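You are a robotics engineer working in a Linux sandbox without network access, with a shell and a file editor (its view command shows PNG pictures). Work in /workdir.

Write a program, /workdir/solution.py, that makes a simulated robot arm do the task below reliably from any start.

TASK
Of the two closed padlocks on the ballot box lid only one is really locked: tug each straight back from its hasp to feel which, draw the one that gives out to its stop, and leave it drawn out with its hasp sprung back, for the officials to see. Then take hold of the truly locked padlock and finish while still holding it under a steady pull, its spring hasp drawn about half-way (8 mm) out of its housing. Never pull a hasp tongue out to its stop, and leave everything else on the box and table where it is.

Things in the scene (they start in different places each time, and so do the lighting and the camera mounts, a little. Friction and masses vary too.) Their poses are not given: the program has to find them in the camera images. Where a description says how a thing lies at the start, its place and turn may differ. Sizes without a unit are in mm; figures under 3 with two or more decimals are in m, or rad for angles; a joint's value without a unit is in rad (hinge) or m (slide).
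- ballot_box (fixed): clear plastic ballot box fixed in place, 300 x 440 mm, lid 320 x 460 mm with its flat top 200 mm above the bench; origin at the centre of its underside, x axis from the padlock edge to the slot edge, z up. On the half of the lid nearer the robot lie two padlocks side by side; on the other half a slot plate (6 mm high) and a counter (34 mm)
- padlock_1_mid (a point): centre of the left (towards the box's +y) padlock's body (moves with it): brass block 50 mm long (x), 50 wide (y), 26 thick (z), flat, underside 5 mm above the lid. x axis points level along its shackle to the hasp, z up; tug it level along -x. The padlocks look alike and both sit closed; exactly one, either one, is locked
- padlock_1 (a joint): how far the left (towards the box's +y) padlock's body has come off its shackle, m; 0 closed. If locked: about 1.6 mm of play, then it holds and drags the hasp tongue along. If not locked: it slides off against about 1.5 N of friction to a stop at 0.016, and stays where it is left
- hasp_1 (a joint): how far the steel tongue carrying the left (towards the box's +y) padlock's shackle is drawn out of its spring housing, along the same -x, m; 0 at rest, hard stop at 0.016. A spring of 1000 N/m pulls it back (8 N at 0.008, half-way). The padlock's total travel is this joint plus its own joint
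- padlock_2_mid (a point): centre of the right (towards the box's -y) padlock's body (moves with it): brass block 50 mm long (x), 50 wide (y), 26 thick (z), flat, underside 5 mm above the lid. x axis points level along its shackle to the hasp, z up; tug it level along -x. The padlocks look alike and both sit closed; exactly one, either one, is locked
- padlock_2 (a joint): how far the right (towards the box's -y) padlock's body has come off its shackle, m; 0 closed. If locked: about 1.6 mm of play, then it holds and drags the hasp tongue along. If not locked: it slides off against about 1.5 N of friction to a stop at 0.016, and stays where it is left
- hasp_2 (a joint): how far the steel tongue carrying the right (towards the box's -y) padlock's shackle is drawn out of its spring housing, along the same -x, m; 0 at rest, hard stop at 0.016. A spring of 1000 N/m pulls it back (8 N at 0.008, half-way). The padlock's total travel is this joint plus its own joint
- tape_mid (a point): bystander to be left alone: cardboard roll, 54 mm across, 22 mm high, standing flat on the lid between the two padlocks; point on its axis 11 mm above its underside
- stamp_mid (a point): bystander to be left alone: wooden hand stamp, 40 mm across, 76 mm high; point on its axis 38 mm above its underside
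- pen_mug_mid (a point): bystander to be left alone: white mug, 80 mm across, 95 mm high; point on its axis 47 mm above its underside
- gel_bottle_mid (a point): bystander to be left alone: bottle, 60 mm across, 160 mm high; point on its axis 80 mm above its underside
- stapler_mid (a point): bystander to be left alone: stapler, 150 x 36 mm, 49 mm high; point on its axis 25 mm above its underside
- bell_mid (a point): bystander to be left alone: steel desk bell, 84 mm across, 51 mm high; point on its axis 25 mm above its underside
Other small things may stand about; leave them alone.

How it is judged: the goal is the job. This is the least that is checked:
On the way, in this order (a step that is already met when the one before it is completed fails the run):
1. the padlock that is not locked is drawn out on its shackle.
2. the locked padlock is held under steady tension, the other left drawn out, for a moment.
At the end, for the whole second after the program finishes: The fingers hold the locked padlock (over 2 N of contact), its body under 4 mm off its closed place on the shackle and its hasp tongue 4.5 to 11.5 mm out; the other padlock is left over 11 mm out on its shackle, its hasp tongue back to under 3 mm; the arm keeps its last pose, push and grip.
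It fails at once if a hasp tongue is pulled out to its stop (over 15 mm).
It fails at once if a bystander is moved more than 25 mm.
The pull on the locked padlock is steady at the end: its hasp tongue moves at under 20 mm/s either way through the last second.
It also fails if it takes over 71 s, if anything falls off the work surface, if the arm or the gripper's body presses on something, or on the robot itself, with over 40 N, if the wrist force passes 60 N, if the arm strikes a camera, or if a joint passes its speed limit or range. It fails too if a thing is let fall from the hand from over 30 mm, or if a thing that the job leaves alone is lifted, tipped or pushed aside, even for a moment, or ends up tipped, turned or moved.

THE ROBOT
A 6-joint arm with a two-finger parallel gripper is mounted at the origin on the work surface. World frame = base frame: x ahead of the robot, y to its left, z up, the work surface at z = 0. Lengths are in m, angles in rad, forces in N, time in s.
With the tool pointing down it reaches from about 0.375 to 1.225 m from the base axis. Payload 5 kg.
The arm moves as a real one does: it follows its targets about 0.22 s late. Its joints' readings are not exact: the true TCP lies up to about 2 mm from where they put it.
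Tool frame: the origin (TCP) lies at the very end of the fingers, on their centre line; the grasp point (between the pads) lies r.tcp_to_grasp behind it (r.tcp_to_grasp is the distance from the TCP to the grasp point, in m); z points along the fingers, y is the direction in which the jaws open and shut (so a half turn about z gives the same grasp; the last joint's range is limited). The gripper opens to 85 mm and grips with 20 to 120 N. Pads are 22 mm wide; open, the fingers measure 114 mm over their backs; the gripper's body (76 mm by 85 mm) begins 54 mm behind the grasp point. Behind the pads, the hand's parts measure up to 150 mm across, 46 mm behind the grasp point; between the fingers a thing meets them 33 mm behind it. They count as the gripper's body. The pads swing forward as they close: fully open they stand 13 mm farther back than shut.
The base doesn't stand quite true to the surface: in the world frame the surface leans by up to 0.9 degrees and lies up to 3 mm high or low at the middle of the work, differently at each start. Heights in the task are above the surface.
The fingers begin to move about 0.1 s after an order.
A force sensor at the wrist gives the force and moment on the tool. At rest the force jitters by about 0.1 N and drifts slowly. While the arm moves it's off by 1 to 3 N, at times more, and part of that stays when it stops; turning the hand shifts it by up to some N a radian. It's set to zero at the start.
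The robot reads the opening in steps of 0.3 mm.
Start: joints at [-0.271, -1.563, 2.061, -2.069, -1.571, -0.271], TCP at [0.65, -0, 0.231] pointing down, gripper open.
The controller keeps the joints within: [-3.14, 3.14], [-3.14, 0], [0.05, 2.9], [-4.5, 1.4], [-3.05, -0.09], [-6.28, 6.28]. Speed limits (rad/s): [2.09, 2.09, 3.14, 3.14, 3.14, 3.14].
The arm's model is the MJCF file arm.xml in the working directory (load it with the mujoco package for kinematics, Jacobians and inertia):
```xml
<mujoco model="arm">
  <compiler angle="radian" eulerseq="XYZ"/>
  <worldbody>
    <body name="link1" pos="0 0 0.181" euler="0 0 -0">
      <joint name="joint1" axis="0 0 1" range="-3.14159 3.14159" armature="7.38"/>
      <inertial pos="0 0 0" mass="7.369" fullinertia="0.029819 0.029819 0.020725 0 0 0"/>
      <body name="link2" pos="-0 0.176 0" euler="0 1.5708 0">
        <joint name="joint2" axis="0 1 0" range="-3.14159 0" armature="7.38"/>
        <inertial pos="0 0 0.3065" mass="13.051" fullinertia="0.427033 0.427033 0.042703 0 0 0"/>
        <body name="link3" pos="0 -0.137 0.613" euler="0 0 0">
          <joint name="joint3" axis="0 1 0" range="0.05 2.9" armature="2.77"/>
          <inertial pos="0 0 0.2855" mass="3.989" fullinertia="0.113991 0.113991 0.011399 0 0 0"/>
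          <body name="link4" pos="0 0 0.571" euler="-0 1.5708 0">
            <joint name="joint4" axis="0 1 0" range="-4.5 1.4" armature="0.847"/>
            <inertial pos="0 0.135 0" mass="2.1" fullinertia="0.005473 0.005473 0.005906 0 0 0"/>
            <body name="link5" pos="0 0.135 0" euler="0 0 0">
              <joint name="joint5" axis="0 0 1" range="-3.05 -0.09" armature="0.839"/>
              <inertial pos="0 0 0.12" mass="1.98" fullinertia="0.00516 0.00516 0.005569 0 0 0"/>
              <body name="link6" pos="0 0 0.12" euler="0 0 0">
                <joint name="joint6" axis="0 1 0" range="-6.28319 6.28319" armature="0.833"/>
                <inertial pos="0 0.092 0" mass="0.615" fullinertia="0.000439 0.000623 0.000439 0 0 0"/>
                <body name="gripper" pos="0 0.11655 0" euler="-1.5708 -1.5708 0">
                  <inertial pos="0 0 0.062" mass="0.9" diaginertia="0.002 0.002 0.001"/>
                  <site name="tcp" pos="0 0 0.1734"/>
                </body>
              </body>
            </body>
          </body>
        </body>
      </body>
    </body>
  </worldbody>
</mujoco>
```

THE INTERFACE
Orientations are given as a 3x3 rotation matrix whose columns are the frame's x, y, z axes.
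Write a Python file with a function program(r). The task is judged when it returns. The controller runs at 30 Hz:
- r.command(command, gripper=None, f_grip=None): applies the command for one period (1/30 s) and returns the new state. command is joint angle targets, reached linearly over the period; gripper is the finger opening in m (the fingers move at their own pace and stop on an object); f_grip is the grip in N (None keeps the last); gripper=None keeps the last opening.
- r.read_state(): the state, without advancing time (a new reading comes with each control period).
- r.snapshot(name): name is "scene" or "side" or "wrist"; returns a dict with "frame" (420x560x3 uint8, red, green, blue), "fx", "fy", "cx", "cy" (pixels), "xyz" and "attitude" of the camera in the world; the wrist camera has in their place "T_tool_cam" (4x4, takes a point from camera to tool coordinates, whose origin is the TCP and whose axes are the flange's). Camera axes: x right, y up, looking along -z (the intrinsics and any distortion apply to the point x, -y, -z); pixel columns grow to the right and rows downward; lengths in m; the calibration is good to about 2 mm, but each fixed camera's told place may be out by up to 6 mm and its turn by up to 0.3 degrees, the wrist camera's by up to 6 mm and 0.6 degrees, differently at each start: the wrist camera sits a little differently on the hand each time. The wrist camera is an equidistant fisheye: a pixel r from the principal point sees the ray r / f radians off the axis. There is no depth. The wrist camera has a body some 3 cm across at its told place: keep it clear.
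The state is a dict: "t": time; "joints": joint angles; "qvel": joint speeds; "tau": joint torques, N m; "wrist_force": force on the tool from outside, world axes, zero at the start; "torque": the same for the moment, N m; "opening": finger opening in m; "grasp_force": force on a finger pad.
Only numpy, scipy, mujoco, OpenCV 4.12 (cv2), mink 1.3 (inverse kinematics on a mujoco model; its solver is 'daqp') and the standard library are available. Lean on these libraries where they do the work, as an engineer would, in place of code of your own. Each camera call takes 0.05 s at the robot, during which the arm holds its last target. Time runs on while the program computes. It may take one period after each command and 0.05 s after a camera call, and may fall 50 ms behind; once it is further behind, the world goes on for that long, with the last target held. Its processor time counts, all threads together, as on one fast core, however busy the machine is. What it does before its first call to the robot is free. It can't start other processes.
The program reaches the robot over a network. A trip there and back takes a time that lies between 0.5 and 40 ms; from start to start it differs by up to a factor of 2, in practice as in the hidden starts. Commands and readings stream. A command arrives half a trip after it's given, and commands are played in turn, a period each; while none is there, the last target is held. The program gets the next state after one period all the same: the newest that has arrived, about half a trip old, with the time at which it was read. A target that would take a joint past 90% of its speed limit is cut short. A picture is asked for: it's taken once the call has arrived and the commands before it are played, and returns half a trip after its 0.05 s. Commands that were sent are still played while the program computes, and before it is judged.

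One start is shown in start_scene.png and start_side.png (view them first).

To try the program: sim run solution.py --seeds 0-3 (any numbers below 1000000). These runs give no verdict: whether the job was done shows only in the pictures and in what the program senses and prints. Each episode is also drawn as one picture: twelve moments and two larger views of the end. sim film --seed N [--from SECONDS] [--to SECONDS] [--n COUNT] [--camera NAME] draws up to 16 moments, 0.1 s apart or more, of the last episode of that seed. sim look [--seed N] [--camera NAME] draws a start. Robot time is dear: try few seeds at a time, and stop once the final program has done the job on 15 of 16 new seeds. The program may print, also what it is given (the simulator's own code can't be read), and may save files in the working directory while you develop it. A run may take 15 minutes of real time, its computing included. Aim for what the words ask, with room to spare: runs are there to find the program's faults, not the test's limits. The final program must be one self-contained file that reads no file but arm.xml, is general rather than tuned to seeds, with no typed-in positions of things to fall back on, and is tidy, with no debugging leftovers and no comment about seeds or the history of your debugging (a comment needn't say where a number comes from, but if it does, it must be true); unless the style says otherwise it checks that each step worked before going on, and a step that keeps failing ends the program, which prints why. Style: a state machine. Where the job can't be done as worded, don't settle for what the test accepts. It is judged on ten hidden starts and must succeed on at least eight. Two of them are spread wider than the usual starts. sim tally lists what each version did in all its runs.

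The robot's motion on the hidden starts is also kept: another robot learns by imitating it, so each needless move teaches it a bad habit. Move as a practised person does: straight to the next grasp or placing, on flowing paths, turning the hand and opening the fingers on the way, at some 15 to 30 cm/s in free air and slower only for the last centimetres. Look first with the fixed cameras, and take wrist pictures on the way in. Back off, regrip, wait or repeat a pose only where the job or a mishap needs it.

View /workdir/start_scene.png

View /workdir/start_side.png

```bash
cd /workdir; ls -la; cat arm.xml | head -5; sim --help; sim run --help; sim look --help; nproc
```

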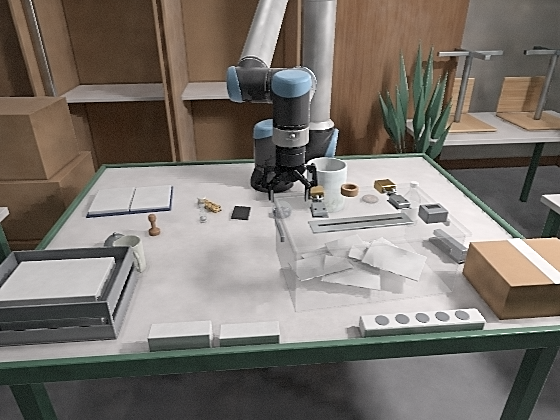

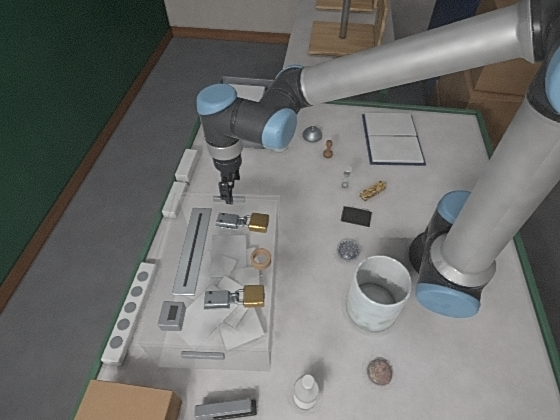

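```text
total 700
drwxr-xr-x  3 agent agent   4096 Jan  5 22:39 .
drwxr-xr-x 23 root  root    4096 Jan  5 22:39 ..
-rw-r--r--  1 agent agent   1916 Jan  1  1970 arm.xml
drwxr-xr-x  2 agent agent   4096 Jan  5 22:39 pics
-rw-r--r--  1 agent agent 361237 Jan  1  1970 start_scene.png
-rw-r--r--  1 agent agent 335425 Jan  1  1970 start_side.png
<mujoco model="arm">
  <compiler angle="radian" eulerseq="XYZ"/>
  <worldbody>
    <body name="link1" pos="0 0 0.181" euler="0 0 -0">
      <joint name="joint1" axis="0 0 1" range="-3.14159 3.14159" armature="7.38"/>
usage: sim [-h] {run,look,film,tally} ...

positional arguments:
  {run,look,film,tally}

options:
  -h, --help            show this help message and exit
usage: sim run [-h] [--seeds SEEDS] [--film] program

positional arguments:
  program

options:
  -h, --help     show this help message and exit
  --seeds SEEDS
  --film
usage: sim look [-h] [--seed SEED] [--camera CAMERA]

options:
  -h, --help       show this help message and exit
  --seed SEED
  --camera CAMERA
4
```

```bash
cd /workdir; for s in 0 1 2 3 4 5; do sim look --seed $s; done; sim look --seed 0 --camera wrist; ls pics; python -c "import cv2,mujoco,mink;print(mujoco.__version__)"
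```

```text
picture: /workdir/pics/look_1.png
picture: /workdir/pics/look_2.png
picture: /workdir/pics/look_3.png
picture: /workdir/pics/look_4.png
picture: /workdir/pics/look_5.png
picture: /workdir/pics/look_6.png
picture: /workdir/pics/look_7.png
look_1.png
look_2.png
look_3.png
look_4.png
look_5.png
look_6.png
look_7.png
3.10.0
```

```bash
cd /workdir; python -c "
import cv2
for i in range(1,8): print(cv2.imread(f'pics/look_{i}.png').shape)"
```

View /workdir/pics/look_2.png

View /workdir/pics/look_7.png

```text
(420, 560, 3)
(420, 560, 3)
(420, 560, 3)
(420, 560, 3)
(420, 560, 3)
(420, 560, 3)
(420, 560, 3)
```

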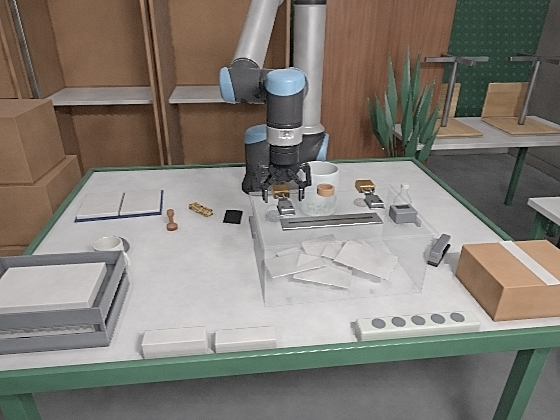

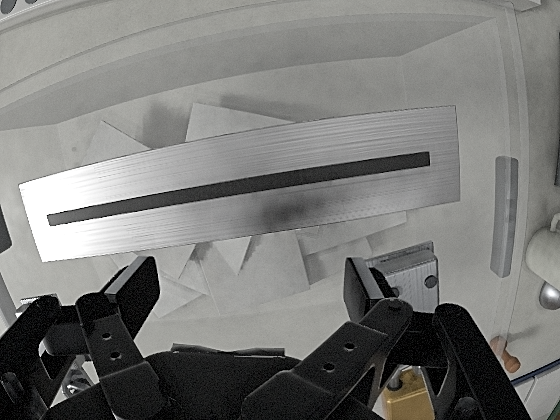

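```bash
cd /workdir; mkdir -p data; cat > grab.py <<'E'
import pickle, time, numpy as np
def program(r):
    d={n:r.snapshot(n) for n in ("scene","side","wrist")}
    d['state']=r.read_state()
    k="%.5f"%abs(d['side']['xyz'][0])
    pickle.dump(d,open(f"data/start_{k}.pkl","wb"))
    print(k, r.tcp_to_grasp)
    for n in ("scene","side","wrist"): print(n,{a:np.round(b,3).tolist() for a,b in d[n].items() if a!='frame'})
    print(d['state'])
E
sim run grab.py --seeds 0-11 | cut -c1-420; ls data
```

```text
seed 0: ran (1.52 s)
  peaks (forces smoothed over 0.04 s; joint_speed as a share of its limit): {'wrist_N': 0.05, 'joint_speed': 0.0}
  printed:
    0.41682 0.0187
    scene {'fx': 410.412, 'fy': 410.412, 'cx': 275.199, 'cy': 209.502, 'xyz': [1.631, -0.122, 0.763], 'attitude': [[0.089, -0.473, 0.877], [0.996, 0.029, -0.085], [0.015, 0.881, 0.473]]}
    side {'fx': 377.958, 'fy': 377.958, 'cx': 283.69, 'cy': 206.46, 'xyz': [0.417, 0.689, 1.032], 'attitude': [[-0.992, 0.107, -0.07], [-0.127, -0.77, 0.625], [0.013, 0.629, 0.777]]}
    wrist {'fx': 325.192, 'fy': 325.192, 'cx': 283.017, 'cy': 201.055, 'T_tool_cam': [[0.0, 0.966, 0.26, 0.066], [1.0, -0.0, 0.001, 0.017], [0.001, 0.26, -0.966, -0.143], [0.0, 0.0, 0.0, 1.0]]}
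    {'t': 0.2167, 'joints': array([-0.27100048, -1.56329557,  2.06119708, -2.06880435, -1.5708031 ,
           -0.27100273]), 'qvel': array([ 0.00074848,  0.00060274, -0.00034071,  0.00033839, -0.00024878,
            0.00064808]), 'tau': array([-4.62242847e-01, -4.20358573e+01, -4.14679412e+01, -4.04441702e+00,
           -8.81639993e-03, -1.29521629e-02]), 'wrist_force': array([-0.03195278,  0.04064219, -0.04100575]), 'torque': array([-0.00341329,  0.01107933, -0.00364775]), 'grasp_force': 0.0, 'opening': 0.085544}
seed 1: ran (1.5 s)
  peaks (forces smoothed over 0.04 s; joint_speed as a share of its limit): {'wrist_N': 0.04, 'joint_speed': 0.0}
  printed:
    0.42902 0.0187
    scene {'fx': 410.412, 'fy': 410.412, 'cx': 275.199, 'cy': 209.502, 'xyz': [1.642, -0.136, 0.709], 'attitude': [[0.113, -0.442, 0.89], [0.994, 0.044, -0.104], [0.007, 0.896, 0.444]]}
    side {'fx': 377.958, 'fy': 377.958, 'cx': 283.69, 'cy': 206.46, 'xyz': [0.429, 0.712, 1.038], 'attitude': [[-0.996, 0.069, -0.057], [-0.09, -0.773, 0.628], [-0.001, 0.631, 0.776]]}
    wrist {'fx': 325.192, 'fy': 325.192, 'cx': 283.017, 'cy': 201.055, 'T_tool_cam': [[0.0, 0.966, 0.26, 0.066], [1.0, -0.0, 0.001, 0.017], [0.001, 0.26, -0.966, -0.143], [0.0, 0.0, 0.0, 1.0]]}
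    {'t': 0.1917, 'joints': array([-0.27101115, -1.56329465,  2.06119751, -2.06879924, -1.57080679,
           -0.27099716]), 'qvel': array([ 0.00042102, -0.00048727,  0.00050319, -0.0015081 ,  0.00085673,
            0.00025946]), 'tau': array([-2.78626874e-01, -4.13672655e+01, -4.17048274e+01, -4.16908657e+00,
           -4.93508386e-02,  3.85154845e-02]), 'wrist_force': array([ 0.04701519, -0.00571345, -0.10764558]), 'torque': array([ 0.00108463, -0.00652794, -0.0031562 ]), 'grasp_force': 0.0, 'opening': 0.085544}
seed 2: ran (1.52 s)
  peaks (forces smoothed over 0.04 s; joint_speed as a share of its limit): {'wrist_N': 0.03, 'joint_speed': 0.0}
  printed:
    0.40960 0.0187
    scene {'fx': 410.412, 'fy': 410.412, 'cx': 275.199, 'cy': 209.502, 'xyz': [1.648, -0.117, 0.749], 'attitude': [[0.085, -0.469, 0.879], [0.996, 0.049, -0.07], [-0.01, 0.882, 0.472]]}
    side {'fx': 377.958, 'fy': 377.958, 'cx': 283.69, 'cy': 206.46, 'xyz': [0.41, 0.704, 1.066], 'attitude': [[-0.991, 0.104, -0.087], [-0.135, -0.774, 0.619], [-0.003, 0.625, 0.781]]}
    wrist {'fx': 325.192, 'fy': 325.192, 'cx': 283.017, 'cy': 201.055, 'T_tool_cam': [[0.0, 0.966, 0.26, 0.066], [1.0, -0.0, 0.001, 0.017], [0.001, 0.26, -0.966, -0.143], [0.0, 0.0, 0.0, 1.0]]}
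    {'t': 0.2083, 'joints': array([-0.27099756, -1.56329942,  2.06119795, -2.06880447, -1.57079894,
           -0.27099925]), 'qvel': array([ 0.00013388,  0.00060173,  0.00040338,  0.00012412,  0.00049815,
           -0.0002629 ]), 'tau': array([-4.93153508e-01, -4.22610168e+01, -4.15034192e+01, -4.04273503e+00,
           -7.57311475e-02, -2.17547245e-02]), 'wrist_force': array([ 0.00069414, -0.03775497, -0.018141  ]), 'torque': array([-0.00646979,  0.00581946,  0.0036779 ]), 'grasp_force': 0.0, 'opening': 0.085544}
seed 3: ran (1.5 s)
  peaks (forces smoothed over 0.04 s; joint_speed as a share of its limit): {'wrist_N': 0.03, 'joint_speed': 0.0}
  printed:
    0.38086 0.0187
    scene {'fx': 410.412, 'fy': 410.412, 'cx': 275.199, 'cy': 209.502, 'xyz': [1.638, -0.128, 0.763], 'attitude': [[0.09, -0.483, 0.871], [0.996, 0.045, -0.078], [-0.001, 0.875, 0.485]]}
    side {'fx': 377.958, 'fy': 377.958, 'cx': 283.69, 'cy': 206.46, 'xyz': [0.381, 0.717, 1.023], 'attitude': [[-0.993, 0.086, -0.086], [-0.121, -0.749, 0.651], [-0.009, 0.657, 0.754]]}
    wrist {'fx': 325.192, 'fy': 325.192, 'cx': 283.017, 'cy': 201.055, 'T_tool_cam': [[0.0, 0.966, 0.26, 0.066], [1.0, -0.0, 0.001, 0.017], [0.001, 0.26, -0.966, -0.143], [0.0, 0.0, 0.0, 1.0]]}
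    {'t': 0.1917, 'joints': array([-0.27100159, -1.56330177,  2.06120506, -2.06879501, -1.5707969 ,
           -0.27099331]), 'qvel': array([-9.07911249e-04,  2.85527981e-04, -1.24268015e-04,  9.10092684e-05,
           -3.91219575e-04,  7.63610992e-06]), 'tau': array([ 1.47406885e-01, -4.33330647e+01, -4.10903532e+01, -4.04803130e+00,
            7.36908324e-04, -8.42865280e-02]), 'wrist_force': array([ 0.24293507,  0.02288558, -0.04322901]), 'torque': array([-0.00333359,  0.00815956,  0.01352316]), 'grasp_force': 0.0, 'opening': 0.085544}
seed 4: ran (1.53 s)
  peaks (forces smoothed over 0.04 s; joint_speed as a share of its limit): {'wrist_N': 0.03, 'joint_speed': 0.0}
  printed:
    0.44105 0.0187
    scene {'fx': 410.412, 'fy': 410.412, 'cx': 275.199, 'cy': 209.502, 'xyz': [1.653, -0.098, 0.741], 'attitude': [[0.093, -0.443, 0.892], [0.996, 0.052, -0.077], [-0.012, 0.895, 0.446]]}
    side {'fx': 377.958, 'fy': 377.958, 'cx': 283.69, 'cy': 206.46, 'xyz': [0.441, 0.687, 1.054], 'attitude': [[-0.998, 0.059, -0.029], [-0.064, -0.779, 0.624], [0.014, 0.624, 0.781]]}
    wrist {'fx': 325.192, 'fy': 325.192, 'cx': 283.017, 'cy': 201.055, 'T_tool_cam': [[0.0, 0.966, 0.26, 0.066], [1.0, -0.0, 0.001, 0.017], [0.001, 0.26, -0.966, -0.143], [0.0, 0.0, 0.0, 1.0]]}
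    {'t': 0.225, 'joints': array([-0.27100674, -1.56329699,  2.06120378, -2.0688048 , -1.57079614,
           -0.2709998 ]), 'qvel': array([ 0.0003745 ,  0.00018228,  0.00030309,  0.00093815, -0.00098221,
           -0.00048051]), 'tau': array([-3.91645175e-02, -4.16727795e+01, -4.16154168e+01, -4.14367155e+00,
           -4.37286703e-03, -6.37506540e-02]), 'wrist_force': array([0.10875564, 0.02407849, 0.08696831]), 'torque': array([ 0.00792235, -0.01003475,  0.0023548 ]), 'grasp_force': 0.0, 'opening': 0.085544}
seed 5: ran (1.54 s)
  peaks (forces smoothed over 0.04 s; joint_speed as a share of its limit): {'wrist_N': 0.03, 'joint_speed': 0.0}
  printed:
    0.39944 0.0187
    scene {'fx': 410.412, 'fy': 410.412, 'cx': 275.199, 'cy': 209.502, 'xyz': [1.637, -0.137, 0.745], 'attitude': [[0.085, -0.463, 0.882], [0.996, 0.011, -0.09], [0.032, 0.886, 0.462]]}
    side {'fx': 377.958, 'fy': 377.958, 'cx': 283.69, 'cy': 206.46, 'xyz': [0.399, 0.695, 1.052], 'attitude': [[-0.995, 0.066, -0.078], [-0.1, -0.773, 0.627], [-0.019, 0.631, 0.775]]}
    wrist {'fx': 325.192, 'fy': 325.192, 'cx': 283.017, 'cy': 201.055, 'T_tool_cam': [[0.0, 0.966, 0.26, 0.066], [1.0, -0.0, 0.001, 0.017], [0.001, 0.26, -0.966, -0.143], [0.0, 0.0, 0.0, 1.0]]}
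    {'t': 0.225, 'joints': array([-0.27100288, -1.56330386,  2.06119781, -2.06880291, -1.57080363,
           -0.27100282]), 'qvel': array([-0.00066809,  0.00020898, -0.00120546,  0.00043632, -0.00042477,
           -0.00010478]), 'tau': array([-6.83634112e-01, -4.20585873e+01, -4.15288429e+01, -4.15409638e+00,
           -6.80368930e-02, -2.06687860e-02]), 'wrist_force': array([ 0.00289834, -0.01961411,  0.07215305]), 'torque': array([-0.003248  , -0.00928232,  0.00483017]), 'grasp_force': 0.0, 'opening': 0.085544}
seed 6: ran (1.52 s)
  peaks (forces smoothed over 0.04 s; joint_speed as a share of its limit): {'wrist_N': 0.04, 'joint_speed': 0.0}
  printed:
    0.42782 0.0187
    scene {'fx': 410.412, 'fy': 410.412, 'cx': 275.199, 'cy': 209.502, 'xyz': [1.64, -0.123, 0.744], 'attitude': [[0.101, -0.459, 0.883], [0.995, 0.043, -0.091], [0.004, 0.887, 0.461]]}
    side {'fx': 377.958, 'fy': 377.958, 'cx': 283.69, 'cy': 206.46, 'xyz': [0.428, 0.695, 1.042], 'attitude': [[-0.994, 0.097, -0.048], [-0.105, -0.762, 0.639], [0.025, 0.64, 0.768]]}
    wrist {'fx': 325.192, 'fy': 325.192, 'cx': 283.017, 'cy': 201.055, 'T_tool_cam': [[0.0, 0.966, 0.26, 0.066], [1.0, -0.0, 0.001, 0.017], [0.001, 0.26, -0.966, -0.143], [0.0, 0.0, 0.0, 1.0]]}
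    {'t': 0.2083, 'joints': array([-0.27099869, -1.56329774,  2.06119443, -2.06879474, -1.5708022 ,
           -0.27099511]), 'qvel': array([ 1.09497869e-03,  3.16672799e-04, -5.73348545e-04, -4.26006727e-05,
            6.34521974e-04, -4.36821281e-04]), 'tau': array([-3.96871898e-01, -4.14993824e+01, -4.17660490e+01, -4.09239160e+00,
           -3.82355650e-02,  2.06895148e-02]), 'wrist_force': array([0.09914154, 0.09708072, 0.18792455]), 'torque': array([-0.00340481, -0.00590276,  0.00546038]), 'grasp_force': 0.0, 'opening': 0.085544}
seed 7: ran (1.52 s)
  peaks (forces smoothed over 0.04 s; joint_speed as a share of its limit): {'wrist_N': 0.03, 'joint_speed': 0.0}
  printed:
    0.39075 0.0187
    scene {'fx': 410.412, 'fy': 410.412, 'cx': 275.199, 'cy': 209.502, 'xyz': [1.62, -0.141, 0.73], 'attitude': [[0.109, -0.458, 0.882], [0.994, 0.06, -0.091], [-0.011, 0.887, 0.462]]}
    side {'fx': 377.958, 'fy': 377.958, 'cx': 283.69, 'cy': 206.46, 'xyz': [0.391, 0.68, 1.053], 'attitude': [[-0.995, 0.059, -0.077], [-0.094, -0.795, 0.599], [-0.026, 0.603, 0.797]]}
    wrist {'fx': 325.192, 'fy': 325.192, 'cx': 283.017, 'cy': 201.055, 'T_tool_cam': [[0.0, 0.966, 0.26, 0.066], [1.0, -0.0, 0.001, 0.017], [0.001, 0.26, -0.966, -0.143], [0.0, 0.0, 0.0, 1.0]]}
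    {'t': 0.2167, 'joints': array([-0.27099713, -1.5632996 ,  2.06119803, -2.06879714, -1.57080293,
           -0.27099797]), 'qvel': array([-4.97442674e-04,  4.32002305e-05, -4.04673650e-04, -6.15067501e-04,
           -7.62060588e-04,  8.47691152e-04]), 'tau': array([-4.31989762e-01, -4.24411905e+01, -4.13472937e+01, -4.08888223e+00,
            3.50240295e-02,  7.34076351e-02]), 'wrist_force': array([ 0.10065956,  0.24499917, -0.10008978]), 'torque': array([ 7.57869851e-03,  4.16364467e-03, -2.33455126e-05]), 'grasp_force': 0.0, 'opening': 0.085544}
seed 8: ran (1.51 s)
  peaks (forces smoothed over 0.04 s; joint_speed as a share of its limit): {'wrist_N': 0.04, 'joint_speed': 0.0}
  printed:
    0.43670 0.0187
    scene {'fx': 410.412, 'fy': 410.412, 'cx': 275.199, 'cy': 209.502, 'xyz': [1.667, -0.115, 0.716], 'attitude': [[0.085, -0.428, 0.9], [0.996, 0.052, -0.07], [-0.017, 0.902, 0.431]]}
    side {'fx': 377.958, 'fy': 377.958, 'cx': 283.69, 'cy': 206.46, 'xyz': [0.437, 0.7, 1.061], 'attitude': [[-0.996, 0.074, -0.05], [-0.089, -0.775, 0.626], [0.008, 0.627, 0.779]]}
    wrist {'fx': 325.192, 'fy': 325.192, 'cx': 283.017, 'cy': 201.055, 'T_tool_cam': [[0.0, 0.966, 0.26, 0.066], [1.0, -0.0, 0.001, 0.017], [0.001, 0.26, -0.966, -0.143], [0.0, 0.0, 0.0, 1.0]]}
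    {'t': 0.2, 'joints': array([-0.27099714, -1.56329885,  2.06120144, -2.06879515, -1.57079541,
           -0.27099395]), 'qvel': array([ 1.75545260e-05,  1.32385944e-03,  9.06983740e-04, -5.21843302e-04,
            9.69226301e-04, -3.30279710e-04]), 'tau': array([-6.38573580e-04, -4.19210582e+01, -4.15245337e+01, -4.09175002e+00,
            3.53089922e-02,  5.52560261e-02]), 'wrist_force': array([ 0.08658687, -0.12265651,  0.06095721]), 'torque': array([-0.00498913,  0.00746685,  0.00795028]), 'grasp_force': 0.0, 'opening': 0.085544}
seed 9: ran (1.51 s)
  peaks (forces smoothed over 0.04 s; joint_speed as a share of its limit): {'wrist_N': 0.03, 'joint_speed': 0.0}
  printed:
    0.44020 0.0187
    scene {'fx': 410.412, 'fy': 410.412, 'cx': 275.199, 'cy': 209.502, 'xyz': [1.645, -0.104, 0.722], 'attitude': [[0.09, -0.441, 0.893], [0.996, 0.04, -0.081], [-0.0, 0.896, 0.443]]}
    side {'fx': 377.958, 'fy': 377.958, 'cx': 283.69, 'cy': 206.46, 'xyz': [0.44, 0.719, 1.042], 'attitude': [[-0.991, 0.119, -0.059], [-0.13, -0.767, 0.629], [0.029, 0.631, 0.775]]}
    wrist {'fx': 325.192, 'fy': 325.192, 'cx': 283.017, 'cy': 201.055, 'T_tool_cam': [[0.0, 0.966, 0.26, 0.066], [1.0, -0.0, 0.001, 0.017], [0.001, 0.26, -0.966, -0.143], [0.0, 0.0, 0.0, 1.0]]}
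    {'t': 0.2, 'joints': array([-0.27099816, -1.56330694,  2.06120294, -2.06879336, -1.57079945,
           -0.27100416]), 'qvel': array([-5.48272134e-04,  5.46186600e-04, -1.05823689e-05,  3.83768444e-04,
            2.12503352e-04,  4.42737327e-04]), 'tau': array([  0.08913862, -41.65352084, -41.56637101,  -4.1882926 ,
            -0.08371913,  -0.04338312]), 'wrist_force': array([-0.06208663, -0.06972929,  0.02935749]), 'torque': array([-0.00683718, -0.00713541,  0.00390104]), 'grasp_force': 0.0, 'opening': 0.085544}
seed 10: ran (1.51 s)
  peaks (forces smoothed over 0.04 s; joint_speed as a share of its limit): {'wrist_N': 0.02, 'joint_speed': 0.0}
  printed:
    0.44450 0.0187
    scene {'fx': 410.412, 'fy': 410.412, 'cx': 275.199, 'cy': 209.502, 'xyz': [1.641, -0.115, 0.735], 'attitude': [[0.095, -0.469, 0.878], [0.995, 0.038, -0.087], [0.008, 0.882, 0.471]]}
    side {'fx': 377.958, 'fy': 377.958, 'cx': 283.69, 'cy': 206.46, 'xyz': [0.444, 0.71, 1.068], 'attitude': [[-0.993, 0.11, -0.049], [-0.116, -0.773, 0.624], [0.031, 0.625, 0.78]]}
    wrist {'fx': 325.192, 'fy': 325.192, 'cx': 283.017, 'cy': 201.055, 'T_tool_cam': [[0.0, 0.966, 0.26, 0.066], [1.0, -0.0, 0.001, 0.017], [0.001, 0.26, -0.966, -0.143], [0.0, 0.0, 0.0, 1.0]]}
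    {'t': 0.2, 'joints': array([-0.27100331, -1.5633047 ,  2.06120112, -2.06880347, -1.57080537,
           -0.2709921 ]), 'qvel': array([-2.45240777e-04,  4.17026420e-05,  9.91162730e-04, -1.18304307e-03,
            1.88878120e-04,  5.63136492e-04]), 'tau': array([-5.53886394e-01, -4.14228340e+01, -4.15785228e+01, -4.16290015e+00,
            8.15697389e-02, -2.31542277e-02]), 'wrist_force': array([ 0.05332543, -0.04525347, -0.09032023]), 'torque': array([ 0.00038739,  0.00518909, -0.01336044]), 'grasp_force': 0.0, 'opening': 0.085544}
seed 11: ran (1.52 s)
  peaks (forces smoothed over 0.04 s; joint_speed as a share of its limit): {'wrist_N': 0.04, 'joint_speed': 0.0}
  printed:
    0.41712 0.0187
    scene {'fx': 410.412, 'fy': 410.412, 'cx': 275.199, 'cy': 209.502, 'xyz': [1.621, -0.095, 0.751], 'attitude': [[0.074, -0.471, 0.879], [0.997, 0.038, -0.063], [-0.004, 0.881, 0.473]]}
    side {'fx': 377.958, 'fy': 377.958, 'cx': 283.69, 'cy': 206.46, 'xyz': [0.417, 0.7, 1.059], 'attitude': [[-0.997, 0.054, -0.05], [-0.074, -0.791, 0.608], [-0.007, 0.61, 0.793]]}
    wrist {'fx': 325.192, 'fy': 325.192, 'cx': 283.017, 'cy': 201.055, 'T_tool_cam': [[0.0, 0.966, 0.26, 0.066], [1.0, -0.0, 0.001, 0.017], [0.001, 0.26, -0.966, -0.143], [0.0, 0.0, 0.0, 1.0]]}
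    {'t': 0.2083, 'joints': array([-0.27099986, -1.56330461,  2.06120315, -2.06879431, -1.57079801,
           -0.27099888]), 'qvel': array([ 1.47312432e-04,  5.31034849e-04,  2.97960523e-04, -3.77151407e-04,
            6.72834876e-05, -8.02376920e-04]), 'tau': array([ 3.51303600e-01, -4.28100941e+01, -4.12888523e+01, -3.99282977e+00,
           -6.62038390e-03, -1.34863231e-02]), 'wrist_force': array([-0.03676435,  0.06293064,  0.1177749 ]), 'torque': array([ 0.00935786, -0.0030971 , -0.00948923]), 'grasp_force': 0.0, 'opening': 0.085544}
12 run
start_0.38086.pkl
start_0.39075.pkl
start_0.39944.pkl
start_0.40960.pkl
start_0.41682.pkl
start_0.41712.pkl
start_0.42782.pkl
start_0.42902.pkl
start_0.43670.pkl
start_0.44020.pkl
start_0.44105.pkl
start_0.44450.pkl
```

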